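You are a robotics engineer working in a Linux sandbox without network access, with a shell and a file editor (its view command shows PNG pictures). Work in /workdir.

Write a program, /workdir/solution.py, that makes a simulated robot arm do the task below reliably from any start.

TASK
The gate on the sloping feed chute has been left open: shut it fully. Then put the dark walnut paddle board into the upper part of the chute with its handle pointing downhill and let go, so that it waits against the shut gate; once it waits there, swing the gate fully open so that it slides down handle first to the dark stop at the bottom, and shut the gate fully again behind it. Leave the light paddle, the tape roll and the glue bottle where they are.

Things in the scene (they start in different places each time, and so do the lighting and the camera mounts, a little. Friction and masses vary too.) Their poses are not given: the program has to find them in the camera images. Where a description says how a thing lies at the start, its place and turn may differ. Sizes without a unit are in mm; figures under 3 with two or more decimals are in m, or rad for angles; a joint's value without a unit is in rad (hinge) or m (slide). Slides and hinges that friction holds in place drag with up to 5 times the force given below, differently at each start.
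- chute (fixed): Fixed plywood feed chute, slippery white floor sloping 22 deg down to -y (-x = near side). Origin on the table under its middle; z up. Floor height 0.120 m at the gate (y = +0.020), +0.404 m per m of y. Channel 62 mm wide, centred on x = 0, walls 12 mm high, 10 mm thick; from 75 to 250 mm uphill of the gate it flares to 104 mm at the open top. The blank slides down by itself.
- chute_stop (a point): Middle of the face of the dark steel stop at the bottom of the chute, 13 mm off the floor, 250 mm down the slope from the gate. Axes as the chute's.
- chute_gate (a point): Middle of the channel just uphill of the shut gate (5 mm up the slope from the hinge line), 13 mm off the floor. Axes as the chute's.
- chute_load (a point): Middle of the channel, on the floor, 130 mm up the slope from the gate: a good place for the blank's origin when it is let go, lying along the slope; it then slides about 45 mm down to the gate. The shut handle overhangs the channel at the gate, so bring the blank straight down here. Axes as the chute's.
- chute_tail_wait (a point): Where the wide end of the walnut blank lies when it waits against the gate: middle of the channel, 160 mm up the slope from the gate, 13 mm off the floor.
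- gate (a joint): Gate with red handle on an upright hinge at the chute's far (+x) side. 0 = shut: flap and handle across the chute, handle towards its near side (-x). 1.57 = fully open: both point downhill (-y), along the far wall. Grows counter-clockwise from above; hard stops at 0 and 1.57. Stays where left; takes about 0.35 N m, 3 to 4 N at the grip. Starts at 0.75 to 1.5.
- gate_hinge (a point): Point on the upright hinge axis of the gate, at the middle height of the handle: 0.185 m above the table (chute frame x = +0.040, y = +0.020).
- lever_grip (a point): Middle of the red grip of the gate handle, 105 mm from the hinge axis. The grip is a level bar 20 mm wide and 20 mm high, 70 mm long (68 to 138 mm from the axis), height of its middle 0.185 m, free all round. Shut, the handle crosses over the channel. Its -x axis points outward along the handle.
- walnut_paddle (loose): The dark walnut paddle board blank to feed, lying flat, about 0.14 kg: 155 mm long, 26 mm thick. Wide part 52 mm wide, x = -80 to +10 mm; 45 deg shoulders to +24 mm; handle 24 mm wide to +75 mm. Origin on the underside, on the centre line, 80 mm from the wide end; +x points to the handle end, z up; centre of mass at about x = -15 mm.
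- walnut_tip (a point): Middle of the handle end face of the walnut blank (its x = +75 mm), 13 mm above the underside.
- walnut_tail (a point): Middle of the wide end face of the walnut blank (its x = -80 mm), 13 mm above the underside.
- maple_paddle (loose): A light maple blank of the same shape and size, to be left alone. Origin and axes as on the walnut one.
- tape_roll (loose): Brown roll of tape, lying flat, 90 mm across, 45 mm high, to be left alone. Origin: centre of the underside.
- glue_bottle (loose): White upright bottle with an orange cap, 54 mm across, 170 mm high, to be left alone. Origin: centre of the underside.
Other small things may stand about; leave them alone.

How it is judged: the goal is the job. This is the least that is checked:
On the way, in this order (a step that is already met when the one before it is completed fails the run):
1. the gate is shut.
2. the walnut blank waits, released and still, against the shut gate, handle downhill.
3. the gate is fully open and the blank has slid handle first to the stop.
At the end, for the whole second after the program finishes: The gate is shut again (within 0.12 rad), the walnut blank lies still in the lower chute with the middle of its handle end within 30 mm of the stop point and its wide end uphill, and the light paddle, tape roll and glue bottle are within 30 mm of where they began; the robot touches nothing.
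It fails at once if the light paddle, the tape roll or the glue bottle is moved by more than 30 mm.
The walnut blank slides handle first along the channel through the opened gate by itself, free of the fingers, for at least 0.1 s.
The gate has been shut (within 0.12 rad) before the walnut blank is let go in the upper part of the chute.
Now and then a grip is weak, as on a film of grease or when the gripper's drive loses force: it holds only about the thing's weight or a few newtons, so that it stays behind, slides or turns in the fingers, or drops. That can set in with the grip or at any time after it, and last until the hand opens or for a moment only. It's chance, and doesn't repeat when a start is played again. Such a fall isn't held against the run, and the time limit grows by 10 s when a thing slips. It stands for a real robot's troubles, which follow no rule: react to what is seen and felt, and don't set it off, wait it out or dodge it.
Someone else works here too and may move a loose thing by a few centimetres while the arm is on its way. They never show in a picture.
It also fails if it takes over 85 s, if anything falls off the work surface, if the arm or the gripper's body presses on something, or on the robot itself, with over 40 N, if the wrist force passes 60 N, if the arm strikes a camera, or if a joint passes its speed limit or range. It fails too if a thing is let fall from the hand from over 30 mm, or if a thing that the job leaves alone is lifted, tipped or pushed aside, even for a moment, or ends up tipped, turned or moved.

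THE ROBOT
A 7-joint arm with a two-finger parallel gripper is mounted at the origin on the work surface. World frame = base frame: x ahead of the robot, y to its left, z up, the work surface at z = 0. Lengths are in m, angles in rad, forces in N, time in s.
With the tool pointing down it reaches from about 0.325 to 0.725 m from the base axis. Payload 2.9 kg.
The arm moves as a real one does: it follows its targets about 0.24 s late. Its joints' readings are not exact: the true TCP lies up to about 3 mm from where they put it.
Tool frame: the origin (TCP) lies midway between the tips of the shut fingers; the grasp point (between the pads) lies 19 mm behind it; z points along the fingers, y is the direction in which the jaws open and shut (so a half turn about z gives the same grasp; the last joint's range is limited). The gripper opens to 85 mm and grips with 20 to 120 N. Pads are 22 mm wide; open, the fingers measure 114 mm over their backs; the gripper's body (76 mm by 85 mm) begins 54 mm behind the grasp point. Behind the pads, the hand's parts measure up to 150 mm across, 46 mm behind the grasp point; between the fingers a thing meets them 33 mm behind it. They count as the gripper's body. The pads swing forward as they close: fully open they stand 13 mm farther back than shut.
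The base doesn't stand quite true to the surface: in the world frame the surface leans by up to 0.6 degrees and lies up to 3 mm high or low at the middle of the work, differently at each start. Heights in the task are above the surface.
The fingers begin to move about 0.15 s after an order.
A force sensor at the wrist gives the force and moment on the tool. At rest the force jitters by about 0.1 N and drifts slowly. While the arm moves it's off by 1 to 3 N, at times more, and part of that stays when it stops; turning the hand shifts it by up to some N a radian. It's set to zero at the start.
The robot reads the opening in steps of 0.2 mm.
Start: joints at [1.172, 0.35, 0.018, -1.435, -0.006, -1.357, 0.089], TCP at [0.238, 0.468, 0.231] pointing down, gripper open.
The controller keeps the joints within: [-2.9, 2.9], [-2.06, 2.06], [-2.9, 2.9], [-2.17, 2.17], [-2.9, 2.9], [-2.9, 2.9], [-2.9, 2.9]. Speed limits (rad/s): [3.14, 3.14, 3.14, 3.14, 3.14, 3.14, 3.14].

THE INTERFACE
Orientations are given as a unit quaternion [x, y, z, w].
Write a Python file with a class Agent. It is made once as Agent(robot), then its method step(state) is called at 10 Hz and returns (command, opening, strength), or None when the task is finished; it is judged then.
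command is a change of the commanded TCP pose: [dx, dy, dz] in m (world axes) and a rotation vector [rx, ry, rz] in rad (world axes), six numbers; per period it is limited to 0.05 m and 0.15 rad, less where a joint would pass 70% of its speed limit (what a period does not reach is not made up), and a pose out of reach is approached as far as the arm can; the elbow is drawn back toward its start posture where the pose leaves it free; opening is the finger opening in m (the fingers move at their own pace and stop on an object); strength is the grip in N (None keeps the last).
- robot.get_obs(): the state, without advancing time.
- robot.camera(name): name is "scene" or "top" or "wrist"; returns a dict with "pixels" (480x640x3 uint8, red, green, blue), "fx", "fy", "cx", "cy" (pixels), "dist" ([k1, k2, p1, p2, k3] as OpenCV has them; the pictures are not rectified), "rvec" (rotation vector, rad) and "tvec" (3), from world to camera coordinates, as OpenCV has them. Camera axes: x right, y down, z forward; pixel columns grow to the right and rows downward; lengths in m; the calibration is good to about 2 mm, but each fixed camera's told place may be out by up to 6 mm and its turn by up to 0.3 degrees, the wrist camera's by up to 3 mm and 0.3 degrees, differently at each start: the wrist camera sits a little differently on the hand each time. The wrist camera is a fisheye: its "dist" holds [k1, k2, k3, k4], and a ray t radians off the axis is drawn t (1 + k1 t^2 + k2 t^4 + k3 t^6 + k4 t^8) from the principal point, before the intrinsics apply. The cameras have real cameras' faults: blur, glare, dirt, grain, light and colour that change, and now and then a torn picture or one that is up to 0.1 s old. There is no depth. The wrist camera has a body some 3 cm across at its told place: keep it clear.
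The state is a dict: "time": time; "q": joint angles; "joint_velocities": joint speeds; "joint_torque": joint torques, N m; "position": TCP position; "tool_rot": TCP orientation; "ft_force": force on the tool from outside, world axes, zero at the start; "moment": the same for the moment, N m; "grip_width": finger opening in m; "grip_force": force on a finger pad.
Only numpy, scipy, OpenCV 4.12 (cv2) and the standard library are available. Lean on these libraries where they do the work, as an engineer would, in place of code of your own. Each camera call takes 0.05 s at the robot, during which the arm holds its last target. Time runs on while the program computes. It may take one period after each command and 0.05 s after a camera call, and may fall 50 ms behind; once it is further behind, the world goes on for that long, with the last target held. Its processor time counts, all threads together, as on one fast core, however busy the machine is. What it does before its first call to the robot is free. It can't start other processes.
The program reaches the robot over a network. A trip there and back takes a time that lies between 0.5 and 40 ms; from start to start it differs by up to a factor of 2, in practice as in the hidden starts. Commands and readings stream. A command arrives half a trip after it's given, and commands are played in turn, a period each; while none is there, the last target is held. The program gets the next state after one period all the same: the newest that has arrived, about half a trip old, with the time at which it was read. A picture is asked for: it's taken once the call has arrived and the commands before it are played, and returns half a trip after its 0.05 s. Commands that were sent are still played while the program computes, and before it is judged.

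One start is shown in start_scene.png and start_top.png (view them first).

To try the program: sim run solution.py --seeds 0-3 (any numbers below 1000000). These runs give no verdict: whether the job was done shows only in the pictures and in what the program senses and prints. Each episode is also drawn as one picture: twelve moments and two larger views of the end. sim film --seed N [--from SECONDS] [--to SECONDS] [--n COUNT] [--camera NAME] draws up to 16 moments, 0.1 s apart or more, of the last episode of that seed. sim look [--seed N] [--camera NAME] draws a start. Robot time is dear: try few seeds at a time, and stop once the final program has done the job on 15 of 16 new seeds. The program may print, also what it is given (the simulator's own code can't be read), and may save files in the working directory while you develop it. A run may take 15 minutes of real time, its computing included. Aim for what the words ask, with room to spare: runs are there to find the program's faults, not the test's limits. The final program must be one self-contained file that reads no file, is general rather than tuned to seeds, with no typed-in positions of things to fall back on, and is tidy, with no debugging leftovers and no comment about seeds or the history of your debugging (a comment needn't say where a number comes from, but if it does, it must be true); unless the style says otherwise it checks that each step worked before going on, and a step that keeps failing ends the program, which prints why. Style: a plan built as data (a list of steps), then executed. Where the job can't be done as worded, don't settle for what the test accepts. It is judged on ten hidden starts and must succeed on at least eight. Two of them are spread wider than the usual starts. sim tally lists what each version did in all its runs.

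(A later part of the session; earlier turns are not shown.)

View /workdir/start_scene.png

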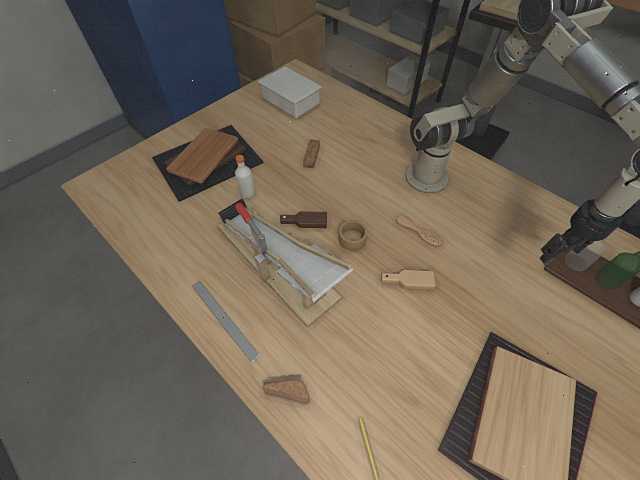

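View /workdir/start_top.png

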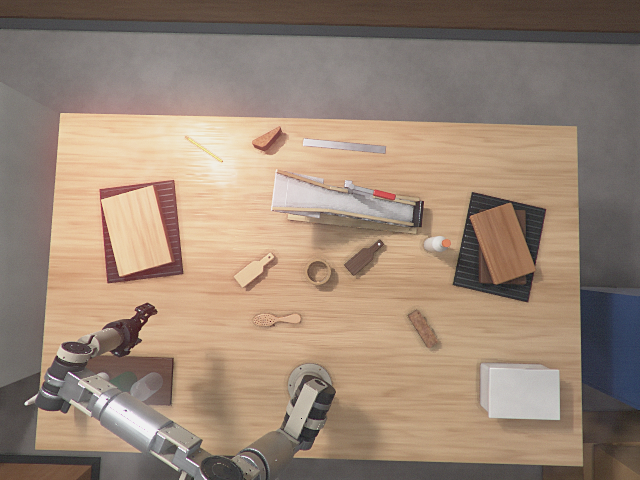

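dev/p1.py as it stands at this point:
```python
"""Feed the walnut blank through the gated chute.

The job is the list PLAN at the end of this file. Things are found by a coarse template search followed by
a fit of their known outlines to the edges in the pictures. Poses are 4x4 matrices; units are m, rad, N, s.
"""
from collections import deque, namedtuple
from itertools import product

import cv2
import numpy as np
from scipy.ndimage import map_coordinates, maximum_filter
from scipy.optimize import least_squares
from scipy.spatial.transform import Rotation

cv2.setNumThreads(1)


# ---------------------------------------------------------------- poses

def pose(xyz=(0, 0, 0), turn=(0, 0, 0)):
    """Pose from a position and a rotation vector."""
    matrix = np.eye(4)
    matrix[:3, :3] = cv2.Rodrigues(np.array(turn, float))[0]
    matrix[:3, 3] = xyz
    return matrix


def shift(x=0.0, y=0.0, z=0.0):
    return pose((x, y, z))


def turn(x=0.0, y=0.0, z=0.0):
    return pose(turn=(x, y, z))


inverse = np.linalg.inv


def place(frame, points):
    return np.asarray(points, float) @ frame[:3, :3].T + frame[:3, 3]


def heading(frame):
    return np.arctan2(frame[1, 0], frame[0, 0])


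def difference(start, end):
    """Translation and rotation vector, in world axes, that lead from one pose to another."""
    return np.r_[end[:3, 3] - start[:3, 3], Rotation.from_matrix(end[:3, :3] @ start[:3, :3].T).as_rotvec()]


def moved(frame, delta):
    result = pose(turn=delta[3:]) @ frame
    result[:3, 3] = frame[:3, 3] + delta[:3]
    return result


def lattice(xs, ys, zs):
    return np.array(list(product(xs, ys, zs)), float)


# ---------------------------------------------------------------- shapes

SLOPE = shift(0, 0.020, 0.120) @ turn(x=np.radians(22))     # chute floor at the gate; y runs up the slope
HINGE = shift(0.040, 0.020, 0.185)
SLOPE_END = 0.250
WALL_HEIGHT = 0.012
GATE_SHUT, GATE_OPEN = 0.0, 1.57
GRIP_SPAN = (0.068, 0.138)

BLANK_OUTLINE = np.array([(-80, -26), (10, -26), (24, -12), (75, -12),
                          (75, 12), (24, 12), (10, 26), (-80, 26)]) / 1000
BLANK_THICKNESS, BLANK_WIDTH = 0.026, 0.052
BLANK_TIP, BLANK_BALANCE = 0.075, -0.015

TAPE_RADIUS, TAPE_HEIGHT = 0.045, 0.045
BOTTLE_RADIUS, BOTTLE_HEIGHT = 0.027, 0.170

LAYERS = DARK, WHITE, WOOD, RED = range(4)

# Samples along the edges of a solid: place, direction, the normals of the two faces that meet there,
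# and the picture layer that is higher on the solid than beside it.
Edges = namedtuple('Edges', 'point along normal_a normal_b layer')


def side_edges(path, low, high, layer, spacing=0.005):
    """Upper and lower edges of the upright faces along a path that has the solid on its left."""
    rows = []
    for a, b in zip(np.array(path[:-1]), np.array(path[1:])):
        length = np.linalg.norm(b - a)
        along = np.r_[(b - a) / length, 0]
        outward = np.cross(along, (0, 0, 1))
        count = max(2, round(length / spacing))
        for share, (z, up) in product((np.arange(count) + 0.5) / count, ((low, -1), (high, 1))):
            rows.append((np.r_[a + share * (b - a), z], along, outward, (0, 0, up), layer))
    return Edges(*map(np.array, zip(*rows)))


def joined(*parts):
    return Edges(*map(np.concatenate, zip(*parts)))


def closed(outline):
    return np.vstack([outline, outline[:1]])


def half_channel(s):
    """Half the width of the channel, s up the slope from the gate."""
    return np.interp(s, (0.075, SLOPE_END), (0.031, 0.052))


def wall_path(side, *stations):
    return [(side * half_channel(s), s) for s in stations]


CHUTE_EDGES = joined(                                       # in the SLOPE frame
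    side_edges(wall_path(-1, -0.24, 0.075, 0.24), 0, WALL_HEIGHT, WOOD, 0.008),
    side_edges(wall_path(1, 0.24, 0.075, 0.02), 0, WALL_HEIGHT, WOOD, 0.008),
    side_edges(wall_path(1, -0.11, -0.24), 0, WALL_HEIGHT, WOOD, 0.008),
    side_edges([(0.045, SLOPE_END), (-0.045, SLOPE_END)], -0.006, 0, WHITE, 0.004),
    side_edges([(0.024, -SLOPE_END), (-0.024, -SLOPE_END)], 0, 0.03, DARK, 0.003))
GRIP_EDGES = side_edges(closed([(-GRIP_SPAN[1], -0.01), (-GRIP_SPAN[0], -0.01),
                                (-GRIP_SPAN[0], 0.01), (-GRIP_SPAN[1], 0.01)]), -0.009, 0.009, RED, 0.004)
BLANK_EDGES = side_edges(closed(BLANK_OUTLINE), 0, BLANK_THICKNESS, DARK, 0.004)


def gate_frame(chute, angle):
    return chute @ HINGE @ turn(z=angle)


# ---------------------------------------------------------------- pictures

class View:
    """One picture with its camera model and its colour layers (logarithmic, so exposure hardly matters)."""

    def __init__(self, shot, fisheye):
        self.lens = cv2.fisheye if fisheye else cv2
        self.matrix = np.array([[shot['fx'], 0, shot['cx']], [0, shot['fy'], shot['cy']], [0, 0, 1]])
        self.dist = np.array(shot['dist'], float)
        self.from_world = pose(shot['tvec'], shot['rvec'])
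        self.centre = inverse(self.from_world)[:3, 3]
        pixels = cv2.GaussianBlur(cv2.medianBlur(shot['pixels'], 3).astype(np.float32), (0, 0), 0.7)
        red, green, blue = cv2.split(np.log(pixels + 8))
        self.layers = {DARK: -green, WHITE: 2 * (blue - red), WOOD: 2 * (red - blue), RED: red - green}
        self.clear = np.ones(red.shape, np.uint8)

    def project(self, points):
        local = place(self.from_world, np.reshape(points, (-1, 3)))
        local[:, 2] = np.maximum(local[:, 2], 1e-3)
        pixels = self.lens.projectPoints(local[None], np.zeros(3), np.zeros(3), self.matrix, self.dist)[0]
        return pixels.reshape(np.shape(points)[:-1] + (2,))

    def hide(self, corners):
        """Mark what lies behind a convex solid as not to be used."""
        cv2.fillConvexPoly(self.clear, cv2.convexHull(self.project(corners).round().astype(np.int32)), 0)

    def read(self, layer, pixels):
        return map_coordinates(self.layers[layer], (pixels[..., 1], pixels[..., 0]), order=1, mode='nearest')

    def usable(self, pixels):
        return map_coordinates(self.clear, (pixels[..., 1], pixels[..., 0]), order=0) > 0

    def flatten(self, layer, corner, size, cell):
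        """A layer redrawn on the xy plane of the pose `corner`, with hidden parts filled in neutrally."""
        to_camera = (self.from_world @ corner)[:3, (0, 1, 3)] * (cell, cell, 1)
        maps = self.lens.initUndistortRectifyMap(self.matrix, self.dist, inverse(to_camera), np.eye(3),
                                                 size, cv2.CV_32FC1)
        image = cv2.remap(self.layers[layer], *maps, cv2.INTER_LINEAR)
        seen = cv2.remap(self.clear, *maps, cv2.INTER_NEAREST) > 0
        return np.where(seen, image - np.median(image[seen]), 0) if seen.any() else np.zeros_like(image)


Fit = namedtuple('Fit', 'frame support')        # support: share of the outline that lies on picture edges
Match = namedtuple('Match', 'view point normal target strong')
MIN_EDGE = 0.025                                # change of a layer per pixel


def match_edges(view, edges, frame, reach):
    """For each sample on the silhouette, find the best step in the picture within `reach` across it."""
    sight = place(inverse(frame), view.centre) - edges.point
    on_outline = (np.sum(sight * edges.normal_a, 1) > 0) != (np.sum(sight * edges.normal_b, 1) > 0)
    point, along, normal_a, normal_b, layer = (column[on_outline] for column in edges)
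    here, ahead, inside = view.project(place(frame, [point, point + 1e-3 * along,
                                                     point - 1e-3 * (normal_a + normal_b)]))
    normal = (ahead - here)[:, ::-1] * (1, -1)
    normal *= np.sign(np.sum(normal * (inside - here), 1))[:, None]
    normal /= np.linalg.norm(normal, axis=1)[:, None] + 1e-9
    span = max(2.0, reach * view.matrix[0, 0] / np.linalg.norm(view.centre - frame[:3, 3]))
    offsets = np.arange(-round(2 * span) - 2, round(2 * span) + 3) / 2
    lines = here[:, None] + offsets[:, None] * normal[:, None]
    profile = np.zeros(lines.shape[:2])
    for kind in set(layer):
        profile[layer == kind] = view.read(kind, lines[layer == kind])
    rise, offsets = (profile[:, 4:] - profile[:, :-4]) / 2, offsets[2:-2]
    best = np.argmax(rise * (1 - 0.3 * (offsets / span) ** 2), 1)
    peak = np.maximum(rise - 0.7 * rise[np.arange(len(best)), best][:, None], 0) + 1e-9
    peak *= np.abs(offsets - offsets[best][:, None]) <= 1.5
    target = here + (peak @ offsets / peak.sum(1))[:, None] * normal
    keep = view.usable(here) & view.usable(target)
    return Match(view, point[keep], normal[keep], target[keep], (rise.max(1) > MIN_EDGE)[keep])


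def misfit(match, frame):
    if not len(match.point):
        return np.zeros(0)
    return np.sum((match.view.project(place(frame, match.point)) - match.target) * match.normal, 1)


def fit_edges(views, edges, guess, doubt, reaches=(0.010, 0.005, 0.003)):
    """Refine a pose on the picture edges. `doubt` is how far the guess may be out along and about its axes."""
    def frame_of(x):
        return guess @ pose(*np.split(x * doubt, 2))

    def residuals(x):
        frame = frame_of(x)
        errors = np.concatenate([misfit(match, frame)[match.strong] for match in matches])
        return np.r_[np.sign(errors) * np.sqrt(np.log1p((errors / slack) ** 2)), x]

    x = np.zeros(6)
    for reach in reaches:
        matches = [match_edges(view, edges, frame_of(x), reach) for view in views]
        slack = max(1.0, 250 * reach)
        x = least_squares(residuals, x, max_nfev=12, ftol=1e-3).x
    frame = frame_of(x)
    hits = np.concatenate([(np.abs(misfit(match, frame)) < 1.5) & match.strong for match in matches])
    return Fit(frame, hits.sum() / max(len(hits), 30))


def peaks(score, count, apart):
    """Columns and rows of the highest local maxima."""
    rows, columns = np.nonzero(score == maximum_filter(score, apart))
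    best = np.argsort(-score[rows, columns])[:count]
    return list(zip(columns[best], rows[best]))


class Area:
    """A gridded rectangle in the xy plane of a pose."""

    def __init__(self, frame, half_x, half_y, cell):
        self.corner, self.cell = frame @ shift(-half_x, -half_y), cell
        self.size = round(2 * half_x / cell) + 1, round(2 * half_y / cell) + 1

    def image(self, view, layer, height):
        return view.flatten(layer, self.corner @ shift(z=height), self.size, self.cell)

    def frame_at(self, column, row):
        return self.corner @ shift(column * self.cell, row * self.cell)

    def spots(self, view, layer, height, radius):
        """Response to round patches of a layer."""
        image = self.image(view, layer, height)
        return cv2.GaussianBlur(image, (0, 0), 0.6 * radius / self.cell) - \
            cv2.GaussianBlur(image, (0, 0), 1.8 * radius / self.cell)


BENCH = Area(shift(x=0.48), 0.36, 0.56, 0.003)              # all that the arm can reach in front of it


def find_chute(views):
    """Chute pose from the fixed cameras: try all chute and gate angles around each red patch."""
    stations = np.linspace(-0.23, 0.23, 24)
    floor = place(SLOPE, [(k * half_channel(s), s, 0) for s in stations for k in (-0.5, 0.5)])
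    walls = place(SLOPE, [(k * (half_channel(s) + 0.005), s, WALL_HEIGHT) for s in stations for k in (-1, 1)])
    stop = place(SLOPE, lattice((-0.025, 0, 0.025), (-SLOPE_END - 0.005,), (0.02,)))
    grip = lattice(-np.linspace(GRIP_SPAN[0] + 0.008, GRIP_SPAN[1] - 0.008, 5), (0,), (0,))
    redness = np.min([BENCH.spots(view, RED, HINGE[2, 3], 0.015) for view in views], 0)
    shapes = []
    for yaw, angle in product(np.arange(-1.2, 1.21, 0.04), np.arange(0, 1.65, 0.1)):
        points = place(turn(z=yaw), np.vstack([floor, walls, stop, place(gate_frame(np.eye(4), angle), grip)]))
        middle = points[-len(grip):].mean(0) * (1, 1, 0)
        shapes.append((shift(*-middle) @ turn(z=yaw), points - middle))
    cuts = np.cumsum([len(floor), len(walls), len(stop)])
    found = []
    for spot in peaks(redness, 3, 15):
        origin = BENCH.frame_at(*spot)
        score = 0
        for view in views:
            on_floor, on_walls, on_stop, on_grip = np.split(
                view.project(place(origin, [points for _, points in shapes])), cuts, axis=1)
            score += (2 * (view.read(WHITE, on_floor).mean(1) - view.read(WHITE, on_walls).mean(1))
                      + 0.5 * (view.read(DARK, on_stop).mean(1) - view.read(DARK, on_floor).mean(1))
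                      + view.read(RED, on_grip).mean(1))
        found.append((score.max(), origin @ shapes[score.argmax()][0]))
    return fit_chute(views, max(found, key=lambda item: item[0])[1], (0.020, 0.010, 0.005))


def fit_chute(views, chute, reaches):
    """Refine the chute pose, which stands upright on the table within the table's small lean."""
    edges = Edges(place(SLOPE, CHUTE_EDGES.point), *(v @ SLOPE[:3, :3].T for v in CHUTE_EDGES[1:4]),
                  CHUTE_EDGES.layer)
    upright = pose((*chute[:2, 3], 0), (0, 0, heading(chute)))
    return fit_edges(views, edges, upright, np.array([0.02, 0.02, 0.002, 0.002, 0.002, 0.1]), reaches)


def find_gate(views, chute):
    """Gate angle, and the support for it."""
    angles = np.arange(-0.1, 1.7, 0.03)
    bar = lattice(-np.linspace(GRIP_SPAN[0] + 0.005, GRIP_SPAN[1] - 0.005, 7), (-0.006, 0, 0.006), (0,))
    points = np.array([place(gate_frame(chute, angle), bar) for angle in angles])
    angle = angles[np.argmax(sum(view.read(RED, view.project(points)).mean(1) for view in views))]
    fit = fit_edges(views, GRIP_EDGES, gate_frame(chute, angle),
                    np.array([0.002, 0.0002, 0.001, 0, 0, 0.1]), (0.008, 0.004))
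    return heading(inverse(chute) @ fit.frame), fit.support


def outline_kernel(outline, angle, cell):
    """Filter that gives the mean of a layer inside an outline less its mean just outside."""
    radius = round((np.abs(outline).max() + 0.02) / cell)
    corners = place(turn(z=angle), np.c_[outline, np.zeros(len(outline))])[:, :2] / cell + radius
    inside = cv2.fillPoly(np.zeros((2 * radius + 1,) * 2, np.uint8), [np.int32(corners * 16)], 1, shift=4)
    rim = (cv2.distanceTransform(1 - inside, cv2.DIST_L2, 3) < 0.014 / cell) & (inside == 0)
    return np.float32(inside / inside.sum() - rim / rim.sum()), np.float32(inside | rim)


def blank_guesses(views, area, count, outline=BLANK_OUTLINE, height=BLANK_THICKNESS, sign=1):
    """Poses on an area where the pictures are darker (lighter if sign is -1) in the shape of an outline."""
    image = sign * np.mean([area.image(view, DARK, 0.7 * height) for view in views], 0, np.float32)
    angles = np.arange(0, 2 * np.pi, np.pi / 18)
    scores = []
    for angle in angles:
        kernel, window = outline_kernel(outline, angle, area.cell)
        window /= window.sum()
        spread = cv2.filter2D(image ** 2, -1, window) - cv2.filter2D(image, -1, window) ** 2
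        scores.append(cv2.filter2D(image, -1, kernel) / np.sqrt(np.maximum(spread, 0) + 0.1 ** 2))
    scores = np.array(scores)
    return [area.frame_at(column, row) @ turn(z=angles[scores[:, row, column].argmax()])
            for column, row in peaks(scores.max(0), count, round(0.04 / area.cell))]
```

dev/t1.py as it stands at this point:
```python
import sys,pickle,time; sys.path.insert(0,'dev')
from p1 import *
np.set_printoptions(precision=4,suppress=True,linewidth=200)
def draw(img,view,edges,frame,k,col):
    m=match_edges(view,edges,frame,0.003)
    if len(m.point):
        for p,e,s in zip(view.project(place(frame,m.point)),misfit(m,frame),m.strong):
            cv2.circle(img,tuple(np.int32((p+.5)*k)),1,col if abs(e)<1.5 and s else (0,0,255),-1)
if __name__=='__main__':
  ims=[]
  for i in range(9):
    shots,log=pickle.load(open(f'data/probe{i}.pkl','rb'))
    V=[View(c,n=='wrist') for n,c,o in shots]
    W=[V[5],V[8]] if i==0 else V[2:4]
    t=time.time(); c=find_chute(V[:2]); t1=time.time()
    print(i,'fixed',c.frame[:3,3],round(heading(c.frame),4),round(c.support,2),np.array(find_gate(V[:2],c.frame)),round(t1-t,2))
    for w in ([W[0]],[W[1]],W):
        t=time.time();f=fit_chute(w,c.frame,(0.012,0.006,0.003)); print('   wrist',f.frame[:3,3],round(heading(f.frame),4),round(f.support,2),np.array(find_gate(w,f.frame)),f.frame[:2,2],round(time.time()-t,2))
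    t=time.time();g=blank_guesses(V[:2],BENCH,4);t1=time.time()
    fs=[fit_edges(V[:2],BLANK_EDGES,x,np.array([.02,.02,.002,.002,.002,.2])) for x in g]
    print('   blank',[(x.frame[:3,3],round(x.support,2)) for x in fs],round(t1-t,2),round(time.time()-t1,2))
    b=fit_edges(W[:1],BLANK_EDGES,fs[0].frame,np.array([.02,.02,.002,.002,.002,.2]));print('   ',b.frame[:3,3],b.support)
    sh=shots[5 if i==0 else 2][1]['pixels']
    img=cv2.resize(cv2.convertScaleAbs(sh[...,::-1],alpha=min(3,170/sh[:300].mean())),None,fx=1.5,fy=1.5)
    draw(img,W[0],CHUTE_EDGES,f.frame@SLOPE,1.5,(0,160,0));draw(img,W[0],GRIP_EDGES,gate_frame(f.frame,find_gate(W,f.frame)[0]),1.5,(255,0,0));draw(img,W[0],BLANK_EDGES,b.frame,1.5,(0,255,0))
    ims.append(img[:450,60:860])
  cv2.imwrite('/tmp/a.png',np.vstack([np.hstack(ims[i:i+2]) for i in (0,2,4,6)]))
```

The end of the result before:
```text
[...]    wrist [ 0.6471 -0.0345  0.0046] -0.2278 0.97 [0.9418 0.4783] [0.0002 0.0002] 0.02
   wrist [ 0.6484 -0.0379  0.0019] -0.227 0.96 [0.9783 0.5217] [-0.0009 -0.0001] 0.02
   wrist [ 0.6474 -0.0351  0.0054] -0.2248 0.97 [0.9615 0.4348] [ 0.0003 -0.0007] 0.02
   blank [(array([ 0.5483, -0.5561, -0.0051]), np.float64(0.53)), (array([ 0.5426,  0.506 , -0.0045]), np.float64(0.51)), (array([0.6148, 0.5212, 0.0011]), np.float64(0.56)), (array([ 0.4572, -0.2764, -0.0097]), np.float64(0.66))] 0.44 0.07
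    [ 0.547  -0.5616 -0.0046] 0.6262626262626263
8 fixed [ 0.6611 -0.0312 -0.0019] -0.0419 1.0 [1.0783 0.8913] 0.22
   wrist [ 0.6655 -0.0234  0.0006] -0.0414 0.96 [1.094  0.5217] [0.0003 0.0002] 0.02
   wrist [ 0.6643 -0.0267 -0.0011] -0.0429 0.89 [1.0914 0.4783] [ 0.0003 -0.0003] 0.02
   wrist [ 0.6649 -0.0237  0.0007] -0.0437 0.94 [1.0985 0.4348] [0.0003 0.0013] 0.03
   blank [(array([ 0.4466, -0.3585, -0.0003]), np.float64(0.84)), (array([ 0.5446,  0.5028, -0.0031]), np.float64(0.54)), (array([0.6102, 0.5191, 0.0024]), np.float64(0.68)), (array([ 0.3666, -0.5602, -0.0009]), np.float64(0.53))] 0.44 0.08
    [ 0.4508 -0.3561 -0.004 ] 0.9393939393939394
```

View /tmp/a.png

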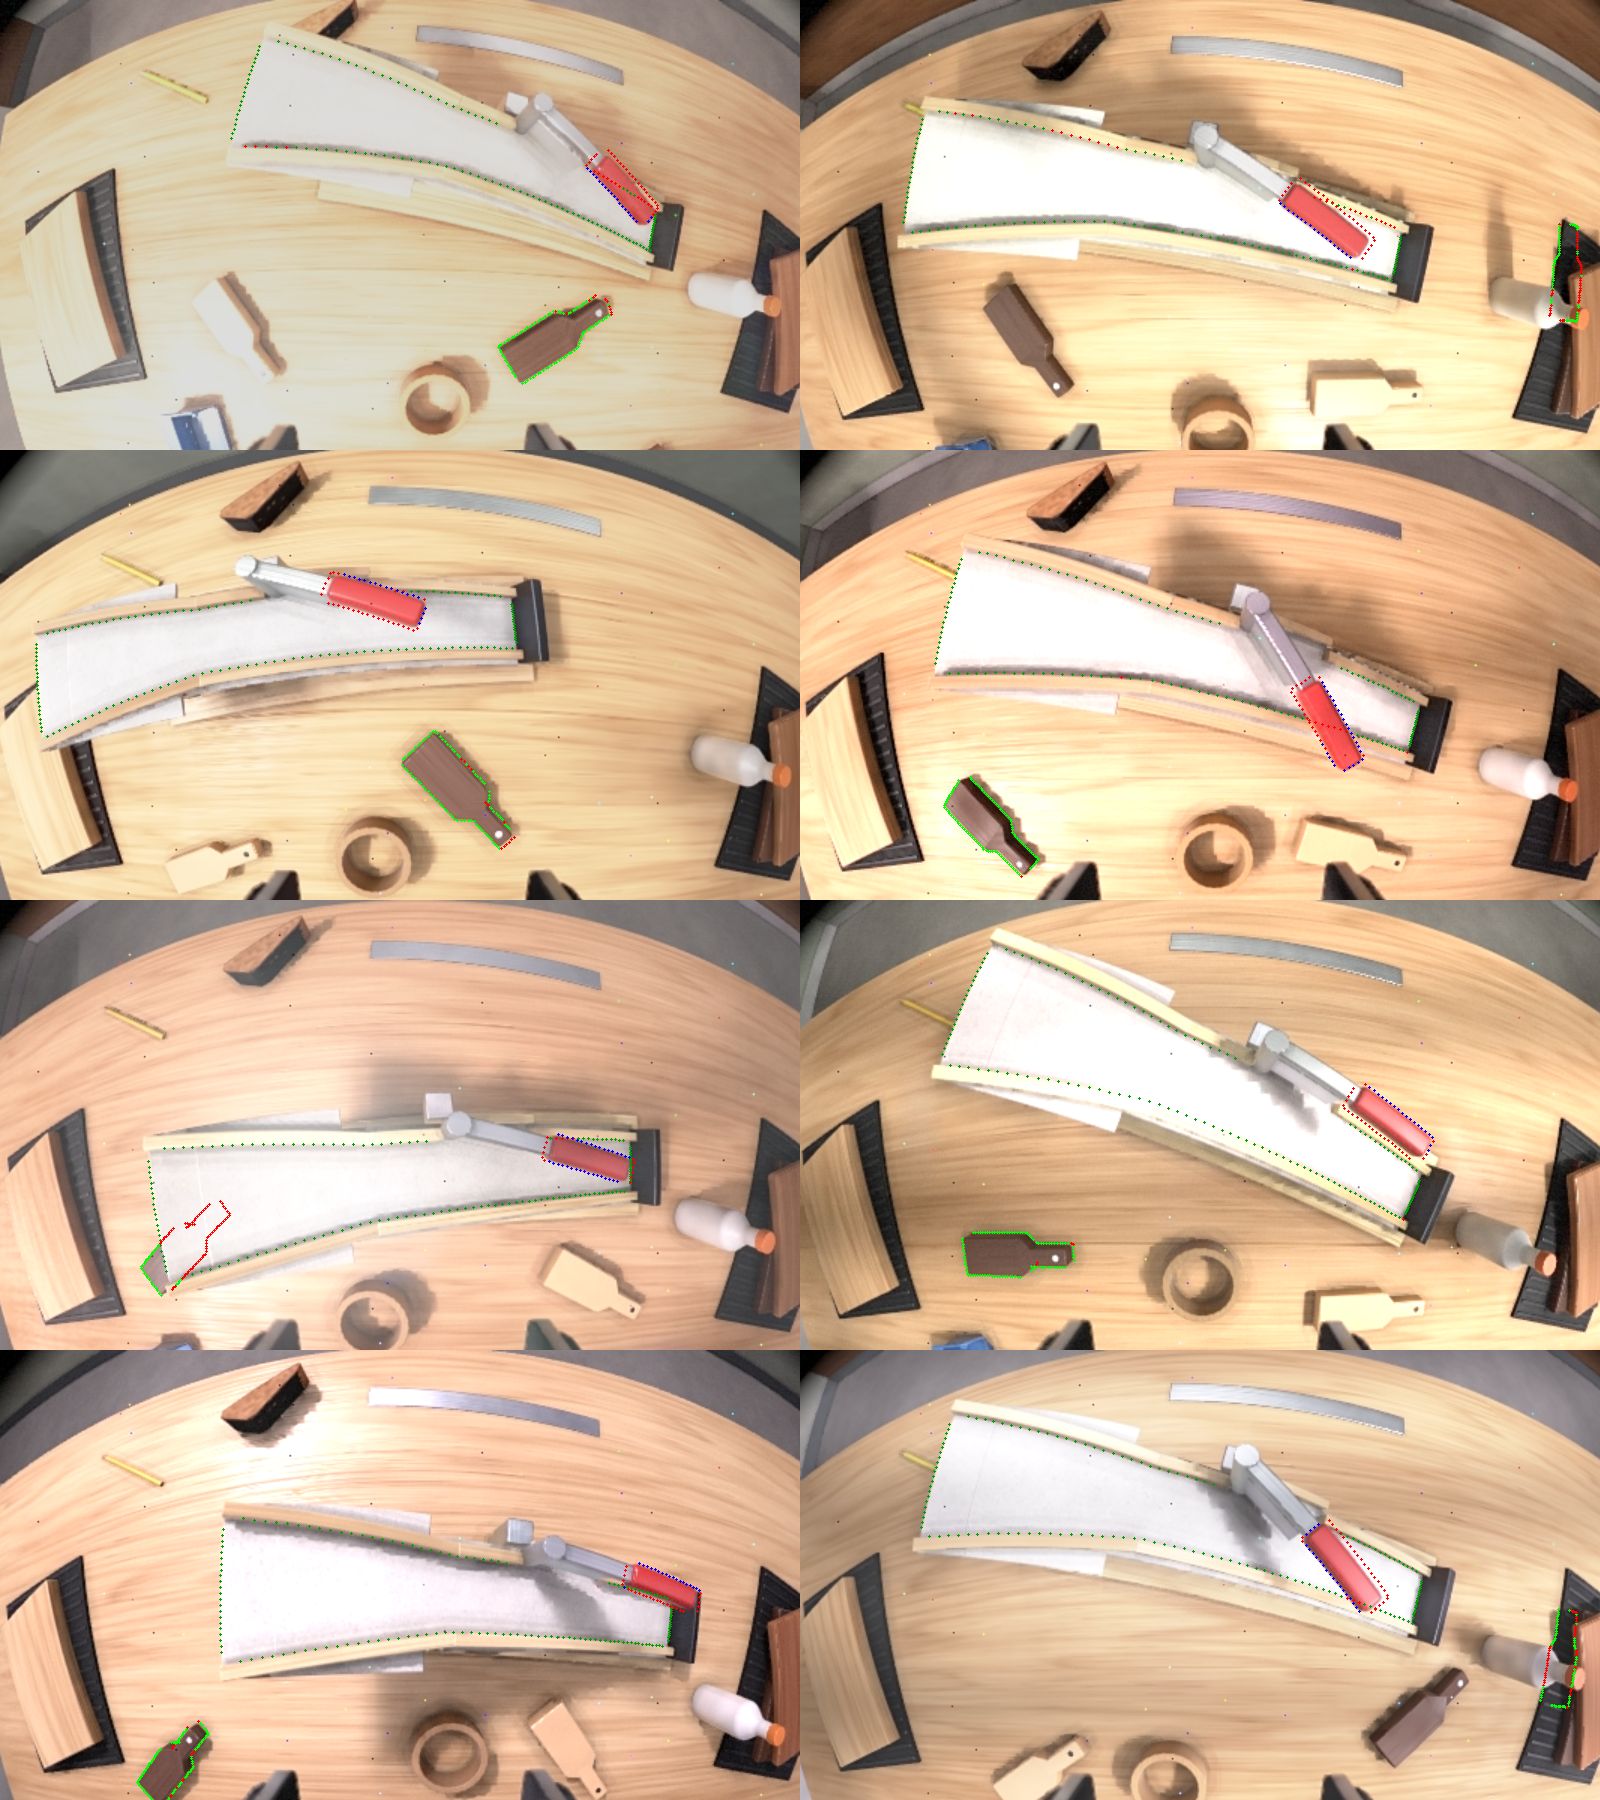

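```bash
cd /workdir; python3 - <<'E'
s=open('dev/p1.py').read()
s=s.replace('''GRIP_EDGES = side_edges(closed([(-GRIP_SPAN[1], -0.01), (-GRIP_SPAN[0], -0.01),
                                (-GRIP_SPAN[0], 0.01), (-GRIP_SPAN[1], 0.01)]), -0.009, 0.009, RED, 0.004)''',
'''GRIP_EDGES = side_edges(closed(rectangle(-0.137, -0.069, 0.009)), -0.007, 0.007, RED, 0.004)    # less its rounding''')
s=s.replace('''def half_channel''','''def rectangle(x_low, x_high, half_y):
    return np.array([(x_low, -half_y), (x_high, -half_y), (x_high, half_y), (x_low, half_y)])


def half_channel''')
a=s.index('def fit_edges'); b=s.index('def peaks')
s=s[:a]+'''def fit_edges(views, edges, guess, doubt, reaches=(0.010, 0.005, 0.003)):
    """Refine a pose on the picture edges. `doubt` is how far the guess may be out along and about its axes.

    A seventh unknown, in pixels, takes up the even shrinking or swelling that blur gives to an outline.
    """
    def frame_of(x):
        return guess @ pose(*np.split(x[:6] * doubt, 2))

    def residuals(x):
        frame = frame_of(x)
        errors = np.concatenate([misfit(match, frame)[match.strong] for match in matches]) + 0.3 * x[6]
        return np.r_[np.sign(errors) * np.sqrt(np.log1p((errors / slack) ** 2)), x]

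    x = np.zeros(7)
    for reach in reaches:
        matches = [match_edges(view, edges, frame_of(x), reach) for view in views]
        slack = max(1.0, 250 * reach)
        x = least_squares(residuals, x, max_nfev=12, ftol=1e-3).x
    frame = frame_of(x)
    hits = np.concatenate([(np.abs(misfit(match, frame) + 0.3 * x[6]) < 1.5) & match.strong for match in matches])
    return Fit(frame, hits.sum() / max(len(hits), 30))


'''+s[b:]
s=s.replace("np.sqrt(np.maximum(spread, 0) + 0.1 ** 2)","np.sqrt(np.maximum(spread, 0) + 0.05 ** 2)")
s+='''

def walnut_likeness(view, frame):
    """Share of the blank's top face that is evenly coloured, times the share of its rim that is lighter."""
    top = BLANK_EDGES.point[:, 2] > 0
    point, outward = BLANK_EDGES.point[top], BLANK_EDGES.normal_a[top]
    sees_side = np.sum((place(inverse(frame), view.centre) - point) * outward, 1) > 0
    inside = view.project(place(frame, point - 0.006 * outward))
    outside = view.project(place(frame, point + 0.008 * outward - np.outer(sees_side, (0, 0, BLANK_THICKNESS))))
    seen = view.usable(inside) & view.usable(outside)
    if seen.sum() < 20:
        return 0.0
    face, rim = view.read(DARK, inside[seen]), view.read(DARK, outside[seen])
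    contrast = max(np.median(face) - np.median(rim), 0.25)
    even = np.abs(face - np.median(face)) < 0.35 * contrast
    return even.mean() * np.mean(np.median(face) - rim > 0.4 * contrast)
'''
open('dev/p1.py','w').write(s)
E
cat > dev/t2.py <<'E'
import sys,pickle,time; sys.path.insert(0,'dev')
from p1 import *
np.set_printoptions(precision=3,suppress=True,linewidth=200)
ims=[]
for i in range(9):
    shots,log=pickle.load(open(f'data/probe{i}.pkl','rb'))
    V=[View(c,n=='wrist') for n,c,o in shots]
    W=[V[5],V[8]] if i==0 else V[2:4]
    c=find_chute(V[:2]);f=fit_chute(W,c.frame,(0.012,0.006,0.003))
    print(i,np.array([find_gate([w],f.frame) for w in W]).ravel())
    for g in blank_guesses(V[:2],BENCH,5):
        fs=[fit_edges([v],BLANK_EDGES,g,np.array([.02,.02,.001,.002,.002,.2])) for v in V[:2]]
        print('    ',g[:2,3],np.array([(x.support,walnut_likeness(v,x.frame)) for x,v in zip(fs,V)]).ravel())
    row=[]
    for v in V[:2]:
        v.layers[9]=v.layers[WOOD]
    o=np.min([BENCH.spots(v,WOOD,0.163,0.013) for v in V[:2]],0)
    w=np.min([BENCH.spots(v,WHITE,0.08,0.027) for v in V[:2]],0)
    # tape
    ring=0
    for v in V[:2]:
        im=BENCH.image(v,DARK,0.045)
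        gx,gy=cv2.Sobel(im,-1,1,0),cv2.Sobel(im,-1,0,1); m=gx*gx+gy*gy+0.15**2
        yy,xx=np.mgrid[-18:19,-18:19]*0.003; r=np.hypot(xx,yy)+1e-9; k=((r>0.030)&(r<0.048))*1.; k/=k.sum()
        ring=ring+cv2.filter2D((gx*gx-gy*gy)/m,-1,k*(xx*xx-yy*yy)/r**2)+cv2.filter2D(2*gx*gy/m,-1,k*2*xx*yy/r**2)
    for nm,sc in(('cap',o),('cap+body',np.minimum(o,1.5*w)),('ring',ring)):
        print('   ',nm,[(BENCH.frame_at(*p)[:2,3],round(float(sc[p[1],p[0]]),2)) for p in peaks(sc,3,15)])
    print('    maple',[g[:2,3] for g in blank_guesses(V[:2],BENCH,3,sign=-1)])
    ims.append(np.clip(128-100*BENCH.image(V[0],DARK,0.02),0,255).T[::-1,::-1])
cv2.imwrite('/tmp/a.png',np.vstack([np.hstack(ims[i:i+3]) for i in (0,3,6)]))
E
OMP_NUM_THREADS=1 python3 dev/t2.py
```

View /tmp/a.png

```text
0 [1.064 1.    1.075 1.   ]
     [ 0.453 -0.146] [0.96  0.96  1.    0.929]
     [0.498 0.502] [0.758 0.554 0.808 0.604]
     [ 0.612 -0.56 ] [0.576 0.465 0.758 0.524]
     [0.273 0.373] [0.485 0.18  0.485 0.171]
     [ 0.621 -0.308] [0.485 0.196 0.687 0.209]
    cap [(array([ 0.609, -0.149]), 0.49), (array([ 0.537, -0.398]), 0.47), (array([ 0.666, -0.542]), 0.23)]
    cap+body [(array([ 0.534, -0.398]), 0.44), (array([ 0.666, -0.542]), 0.23), (array([0.285, 0.379]), 0.22)]
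    ring [(array([0.357, 0.016]), 1.07), (array([ 0.432, -0.101]), 0.69), (array([0.267, 0.346]), 0.63)]
    maple [array([0.429, 0.277]), array([ 0.603, -0.188]), array([0.489, 0.55 ])]
1 [1.13  0.976 1.155 1.   ]
     [ 0.615 -0.56 ] [0.556 0.514 0.687 0.32 ]
     [0.492 0.235] [0.919 0.919 0.758 0.67 ]
     [ 0.57 -0.56] [0.414 0.245 0.737 0.479]
     [ 0.636 -0.395] [0.697 0.477 0.747 0.444]
     [0.558 0.508] [0.758 0.743 0.646 0.748]
    cap [(array([ 0.615, -0.08 ]), 0.45), (array([0.354, 0.31 ]), 0.35), (array([ 0.549, -0.419]), 0.32)]
    cap+body [(array([0.297, 0.379]), 0.31), (array([ 0.543, -0.413]), 0.19), (array([ 0.66 , -0.533]), 0.16)]
    ring [(array([ 0.366, -0.011]), 1.17), (array([0.309, 0.349]), 0.63), (array([0.654, 0.52 ]), 0.59)]
    maple [array([ 0.603, -0.14 ]), array([0.414, 0.55 ]), array([0.558, 0.559])]
2 [1.124 1.    1.129 0.952]
     [ 0.483 -0.062] [0.98  0.911 0.899 0.899]
     [ 0.657 -0.146] [0.556 0.212 0.717 0.22 ]
     [ 0.699 -0.134] [0.576 0.318 0.566 0.143]
     [0.486 0.496] [0.768 0.629 0.889 0.539]
     [0.714 0.004] [0.606 0.411 0.626 0.189]
    cap [(array([ 0.546, -0.422]), 0.52), (array([0.66 , 0.013]), 0.38), (array([ 0.48 , -0.443]), 0.21)]
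    cap+body [(array([ 0.543, -0.419]), 0.42), (array([ 0.657, -0.002]), 0.22), (array([ 0.675, -0.533]), 0.17)]
    ring [(array([0.405, 0.046]), 1.27), (array([ 0.513, -0.032]), 0.61), (array([0.645, 0.523]), 0.61)]
    maple [array([0.534, 0.559]), array([0.492, 0.55 ]), array([0.468, 0.538])]
3 [0.814 1.    0.801 1.   ]
     [0.435 0.292] [0.798 0.62  0.96  0.729]
     [ 0.588 -0.287] [0.545 0.186 0.717 0.175]
     [0.525 0.505] [0.778 0.718 0.798 0.596]
     [0.501 0.499] [0.808 0.677 0.838 0.621]
     [ 0.213 -0.395] [0.626 0.534 0.717 0.636]
    cap [(array([ 0.522, -0.404]), 0.62), (array([ 0.579, -0.089]), 0.51), (array([ 0.468, -0.53 ]), 0.17)]
    cap+body [(array([ 0.525, -0.401]), 0.42), (array([ 0.663, -0.53 ]), 0.16), (array([0.636, 0.511]), 0.13)]
    ring [(array([ 0.411, -0.005]), 1.23), (array([0.663, 0.526]), 0.69), (array([0.468, 0.322]), 0.63)]
    maple [array([ 0.402, -0.182]), array([ 0.588, -0.167]), array([0.537, 0.556])]
4 [1.302 0.929 1.309 0.952]
     [0.495 0.304] [0.919 0.843 0.949 0.772]
     [0.486 0.496] [0.828 0.636 0.848 0.58 ]
     [ 0.612 -0.29 ] [0.596 0.162 0.626 0.234]
     [ 0.567 -0.299] [0.556 0.225 0.737 0.088]
     [0.282 0.376] [0.535 0.157 0.485 0.196]
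    cap [(array([ 0.531, -0.392]), 0.47), (array([ 0.588, -0.155]), 0.29), (array([0.372, 0.322]), 0.26)]
    cap+body [(array([ 0.528, -0.389]), 0.39), (array([0.303, 0.382]), 0.23), (array([ 0.588, -0.149]), 0.18)]
    ring [(array([0.396, 0.052]), 1.07), (array([0.306, 0.355]), 0.63), (array([0.669, 0.532]), 0.62)]
    maple [array([ 0.42 , -0.239]), array([0.537, 0.559]), array([ 0.447, -0.188])]
5 [1.441 0.976 1.434 1.   ]
     [0.465 0.253] [0.98  0.949 1.    0.835]
     [0.504 0.499] [0.889 0.636 0.737 0.506]
     [ 0.201 -0.371] [0.657 0.398 0.737 0.364]
     [0.546 0.511] [0.859 0.677 0.606 0.735]
     [0.465 0.313] [0.667 0.622 0.616 0.606]
    cap [(array([0.366, 0.316]), 0.35), (array([0.294, 0.379]), 0.32), (array([ 0.609, -0.14 ]), 0.23)]
    cap+body [(array([0.294, 0.379]), 0.32), (array([ 0.507, -0.362]), 0.23), (array([ 0.603, -0.152]), 0.21)]
    ring [(array([0.435, 0.013]), 1.31), (array([0.3  , 0.358]), 0.66), (array([0.663, 0.532]), 0.61)]
    maple [array([ 0.387, -0.221]), array([ 0.618, -0.041]), array([0.543, 0.556])]
6 [1.436 0.929 1.438 0.905]
     [0.381 0.343] [0.919 0.66  0.99  0.939]
     [ 0.597 -0.56 ] [0.566 0.472 0.616 0.503]
     [ 0.201 -0.377] [0.505 0.209 0.788 0.529]
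     [ 0.591 -0.362] [0.636 0.327 0.626 0.149]
     [0.546 0.508] [0.707 0.617 0.465 0.732]
    cap [(array([ 0.465, -0.437]), 0.63), (array([ 0.609, -0.2  ]), 0.39), (array([ 0.459, -0.536]), 0.19)]
    cap+body [(array([ 0.471, -0.434]), 0.4), (array([ 0.6  , -0.233]), 0.19), (array([ 0.66 , -0.539]), 0.17)]
    ring [(array([ 0.408, -0.044]), 0.88), (array([ 0.486, -0.431]), 0.52), (array([0.438, 0.532]), 0.49)]
    maple [array([ 0.393, -0.215]), array([ 0.597, -0.245]), array([0.534, 0.556])]
7 [0.946 1.    0.964 1.   ]
     [ 0.558 -0.56 ] [0.828 0.409 0.667 0.543]
     [ 0.459 -0.272] [0.99  0.889 0.939 0.677]
     [0.567 0.508] [0.929 0.718 0.687 0.778]
     [0.54  0.502] [0.98  0.686 0.606 0.72 ]
     [0.618 0.52 ] [0.707 0.768 0.687 0.636]
    cap [(array([ 0.54 , -0.404]), 0.31), (array([0.681, 0.469]), 0.16), (array([ 0.468, -0.539]), 0.15)]
    cap+body [(array([ 0.537, -0.404]), 0.26), (array([ 0.666, -0.539]), 0.14), (array([ 0.405, -0.536]), 0.11)]
    ring [(array([0.381, 0.055]), 1.14), (array([0.66, 0.52]), 0.52), (array([ 0.618, -0.182]), 0.51)]
    maple [array([0.375, 0.22 ]), array([0.342, 0.271]), array([0.657, 0.013])]
8 [1.086 0.952 1.079 0.976]
     [ 0.447 -0.356] [0.949 0.891 0.96  0.817]
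     [0.543 0.502] [0.929 0.678 0.606 0.751]
     [0.612 0.517] [0.747 0.727 0.657 0.627]
     [ 0.372 -0.551] [0.636 0.32  0.505 0.454]
     [ 0.195 -0.371] [0.687 0.468 0.707 0.393]
    cap [(array([ 0.648, -0.104]), 0.42), (array([0.357, 0.313]), 0.35), (array([ 0.546, -0.389]), 0.35)]
    cap+body [(array([0.3  , 0.376]), 0.31), (array([ 0.543, -0.389]), 0.3), (array([ 0.645, -0.092]), 0.14)]
    ring [(array([ 0.453, -0.014]), 1.25), (array([ 0.657, -0.191]), 0.68), (array([0.309, 0.349]), 0.59)]
    maple [array([ 0.651, -0.158]), array([0.384, 0.16 ]), array([0.57 , 0.559])]
[ WARN:0@12.566] global loadsave.cpp:1063 imwrite_ Unsupported depth image for selected encoder is fallbacked to CV_8U.
```

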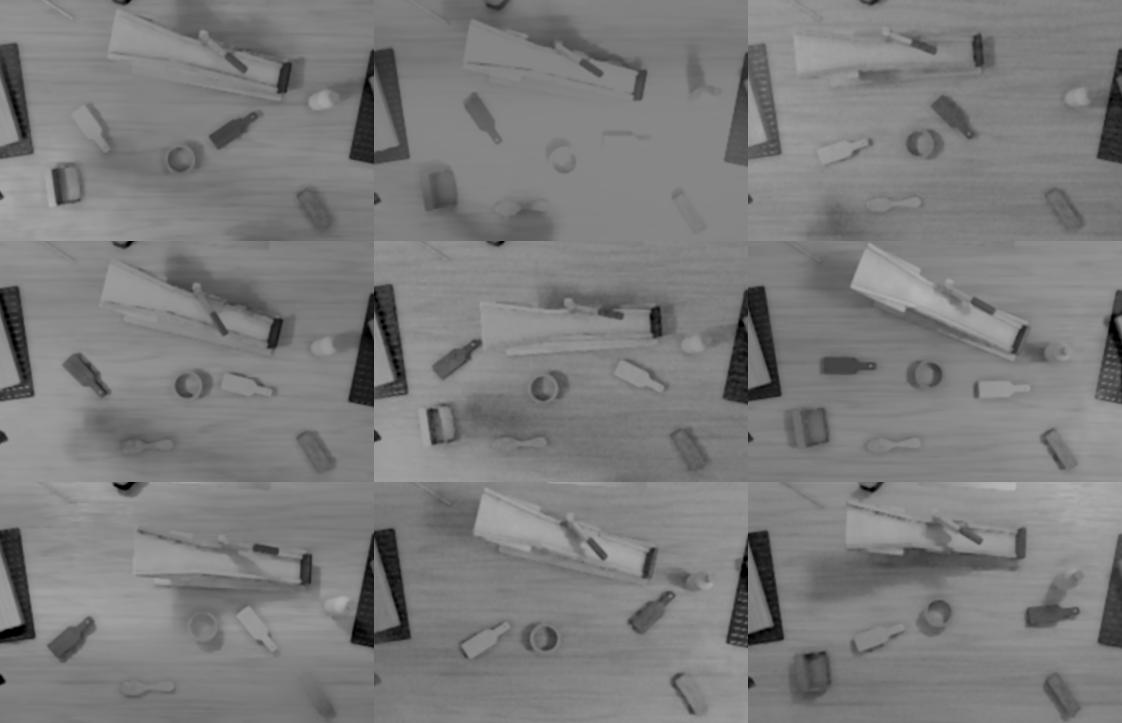

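```bash
cd /workdir; python3 - <<'E'
s=open('dev/p1.py').read()
a=s.index('def walnut_likeness')
s=s[:a]+'''def walnut_likeness(view, frame):
    """How well, from 0 to 1, the picture shows an even dark top face with lighter ground beyond every side."""
    top = BLANK_EDGES.point[:, 2] > 0
    point, outward = BLANK_EDGES.point[top], BLANK_EDGES.normal_a[top]
    sees_side = np.sum((place(inverse(frame), view.centre) - point) * outward, 1) > 0
    inside = view.project(place(frame, point - 0.006 * outward))
    outside = view.project(place(frame, point + 0.010 * outward - np.outer(sees_side, (0, 0, BLANK_THICKNESS))))
    seen = view.usable(inside) & view.usable(outside)
    if seen.sum() < 20:
        return 0.0
    face, rim = view.read(DARK, inside[seen]), view.read(DARK, outside[seen])
    contrast = max(np.median(face) - np.median(rim), 0.25)
    even = np.abs(face - np.median(face)) < 0.45 * contrast
    lighter = np.median(face) - rim > 0.25 * contrast
    _, side = np.unique(outward[seen].round(2), axis=0, return_inverse=True)
    return even.mean() * np.mean(np.bincount(side, lighter) / np.bincount(side)) ** 2
'''
open('dev/p1.py','w').write(s)
E
cat > dev/t2.py <<'E'
import sys,pickle,time; sys.path.insert(0,'dev')
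from p1 import *
np.set_printoptions(precision=3,suppress=True,linewidth=200)
ims=[]
for i in range(9):
    shots,log=pickle.load(open(f'data/probe{i}.pkl','rb'))
    V=[View(c,n=='wrist') for n,c,o in shots]
    W=[V[5],V[8]] if i==0 else V[2:4]
    print(i)
    for g in blank_guesses(V[:2],BENCH,5):
        vs=V[:2]+W[:1]
        fs=[fit_edges([v],BLANK_EDGES,g,np.array([.02,.02,.001,.002,.002,.2])) for v in vs]
        pts=lattice(np.linspace(-.06,0,5),(-.012,0,.012),(.026,))
        print('    ',g[:2,3],np.array([(x.support*walnut_likeness(v,x.frame)) for x,v in zip(fs,vs)]).ravel(), np.array([np.median(v.read(RED,v.project(place(x.frame,pts)))) for x,v in zip(fs,vs)]))
    for vs in (V[:2],V[:2]+W[:1]):
      o=np.mean([np.minimum(2*BENCH.spots(v,RED,0.163,0.013),BENCH.spots(v,WOOD,0.163,0.013)).clip(0) **.5 for v in vs],0)
      print('   ',[(BENCH.frame_at(*p)[:2,3],round(float(o[p[1],p[0]]),2)) for p in peaks(o,3,25)])
    vs=V[:2]
    for g in blank_guesses(vs,BENCH,5,sign=-1):
        E=BLANK_EDGES._replace(point=BLANK_EDGES.point)
E
OMP_NUM_THREADS=1 python3 dev/t2.py
```

```text
0
     [ 0.453 -0.146] [0.96  0.939 0.94 ] [0.177 0.202 0.293]
     [0.498 0.502] [0.338 0.319 0.424] [0.242 0.07  0.128]
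     [ 0.612 -0.56 ] [0.151 0.226 0.352] [0.237 0.137 0.259]
     [0.273 0.373] [0.173 0.086 0.206] [ 0.012 -0.171 -0.133]
     [ 0.621 -0.308] [0.074 0.157 0.026] [0.107 0.004 0.087]
    [(array([ 0.612, -0.146]), 0.72), (array([ 0.531, -0.398]), 0.59), (array([0.366, 0.313]), 0.34)]
    [(array([ 0.612, -0.149]), 0.73), (array([ 0.531, -0.395]), 0.54), (array([ 0.456, -0.533]), 0.32)]
1
     [ 0.615 -0.56 ] [0.226 0.14  0.112] [0.154 0.223 0.376]
     [0.492 0.235] [0.854 0.553 0.526] [0.128 0.144 0.216]
     [ 0.57 -0.56] [0.089 0.409 0.213] [0.159 0.224 0.355]
     [ 0.636 -0.395] [0.555 0.383 0.268] [0.158 0.196 0.214]
     [0.558 0.508] [0.323 0.249 0.306] [-0.021  0.01   0.283]
    [(array([ 0.612, -0.086]), 0.68), (array([ 0.552, -0.416]), 0.54), (array([0.354, 0.31 ]), 0.39)]
    [(array([ 0.615, -0.083]), 0.71), (array([ 0.552, -0.413]), 0.55), (array([0.354, 0.307]), 0.37)]
2
     [ 0.483 -0.062] [0.96  0.835 0.782] [0.166 0.225 0.278]
     [ 0.657 -0.146] [0.157 0.151 0.149] [0.115 0.019 0.044]
     [ 0.699 -0.134] [0.212 0.056 0.049] [0.098 0.014 0.135]
     [0.486 0.496] [0.314 0.311 0.361] [-0.003  0.148  0.338]
     [0.714 0.004] [0.224 0.147 0.107] [0.106 0.135 0.825]
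    [(array([0.66 , 0.007]), 0.64), (array([ 0.543, -0.419]), 0.6), (array([ 0.48 , -0.443]), 0.35)]
    [(array([0.663, 0.01 ]), 0.7), (array([ 0.543, -0.419]), 0.58), (array([ 0.468, -0.53 ]), 0.3)]
3
     [0.435 0.292] [0.725 0.746 0.504] [0.131 0.2   0.236]
     [ 0.588 -0.287] [0.117 0.116 0.107] [ 0.071 -0.033  0.104]
     [0.525 0.505] [0.328 0.301 0.243] [0.2   0.019 0.322]
     [0.501 0.499] [0.363 0.316 0.297] [0.201 0.03  0.319]
     [ 0.213 -0.395] [0.259 0.37  0.072] [0.156 0.272 0.052]
    [(array([ 0.576, -0.089]), 0.74), (array([ 0.525, -0.404]), 0.7), (array([ 0.459, -0.524]), 0.33)]
    [(array([ 0.579, -0.086]), 0.79), (array([ 0.525, -0.401]), 0.67), (array([ 0.468, -0.527]), 0.3)]
4
     [0.495 0.304] [0.883 0.674 0.   ] [0.169 0.173 0.044]
     [0.486 0.496] [0.394 0.326 0.319] [0.021 0.039 0.199]
     [ 0.612 -0.29 ] [0.094 0.176 0.233] [0.143 0.05  0.007]
     [ 0.567 -0.299] [0.153 0.075 0.196] [0.08  0.118 0.011]
     [0.282 0.376] [0.111 0.085 0.097] [-0.106 -0.238  0.023]
    [(array([ 0.528, -0.386]), 0.6), (array([ 0.588, -0.155]), 0.53), (array([0.369, 0.316]), 0.39)]
    [(array([ 0.525, -0.389]), 0.63), (array([ 0.588, -0.158]), 0.57), (array([0.369, 0.316]), 0.37)]
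5
     [0.465 0.253] [0.94  0.945 0.96 ] [0.205 0.22  0.244]
     [0.504 0.499] [0.355 0.284 0.329] [ 0.004 -0.001  0.032]
     [ 0.201 -0.371] [0.157 0.278 0.053] [0.238 0.257 0.058]
     [0.546 0.511] [0.377 0.263 0.377] [-0.004 -0.004  0.024]
     [0.465 0.313] [0.384 0.341 0.255] [0.204 0.218 0.245]
    [(array([ 0.504, -0.359]), 0.57), (array([ 0.615, -0.134]), 0.52), (array([0.369, 0.313]), 0.41)]
    [(array([ 0.501, -0.359]), 0.58), (array([ 0.618, -0.134]), 0.56), (array([0.369, 0.313]), 0.39)]
6
     [0.381 0.343] [0.683 0.95  0.599] [0.185 0.248 0.3  ]
     [ 0.597 -0.56 ] [0.149 0.208 0.275] [0.281 0.205 0.216]
     [ 0.201 -0.377] [0.322 0.346 0.041] [ 0.181  0.286 -0.019]
     [ 0.591 -0.362] [0.183 0.124 0.104] [0.096 0.038 0.064]
     [0.546 0.508] [0.289 0.186 0.405] [-0.003  0.244  0.176]
    [(array([ 0.603, -0.23 ]), 0.64), (array([ 0.465, -0.437]), 0.58), (array([ 0.456, -0.533]), 0.33)]
    [(array([ 0.612, -0.2  ]), 0.64), (array([ 0.465, -0.437]), 0.54), (array([ 0.468, -0.533]), 0.31)]
7
     [ 0.558 -0.56 ] [0.231 0.412 0.282] [0.083 0.025 0.427]
     [ 0.459 -0.272] [0.93  0.759 0.618] [0.217 0.112 0.212]
     [0.567 0.508] [0.375 0.305 0.321] [ 0.031 -0.005  0.014]
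     [0.54  0.502] [0.426 0.273 0.314] [0.057 0.    0.015]
     [0.618 0.52 ] [0.48  0.199 0.548] [-0.009 -0.009  0.009]
    [(array([ 0.603, -0.113]), 0.56), (array([ 0.54 , -0.401]), 0.52), (array([ 0.471, -0.539]), 0.33)]
    [(array([ 0.624, -0.092]), 0.61), (array([ 0.54 , -0.398]), 0.53), (array([ 0.471, -0.539]), 0.29)]
8
     [ 0.447 -0.356] [0.94  0.851 0.931] [0.189 0.164 0.413]
     [0.543 0.502] [0.39  0.263 0.427] [0.062 0.014 0.159]
     [0.612 0.517] [0.462 0.181 0.287] [0.046 0.004 0.194]
     [ 0.372 -0.551] [0.172 0.165 0.168] [0.041 0.044 0.348]
     [ 0.195 -0.371] [0.296 0.254 0.026] [0.248 0.244 0.203]
    [(array([ 0.651, -0.101]), 0.67), (array([ 0.546, -0.389]), 0.62), (array([0.297, 0.379]), 0.4)]
    [(array([ 0.651, -0.104]), 0.69), (array([ 0.546, -0.389]), 0.59), (array([0.36 , 0.313]), 0.4)]
```

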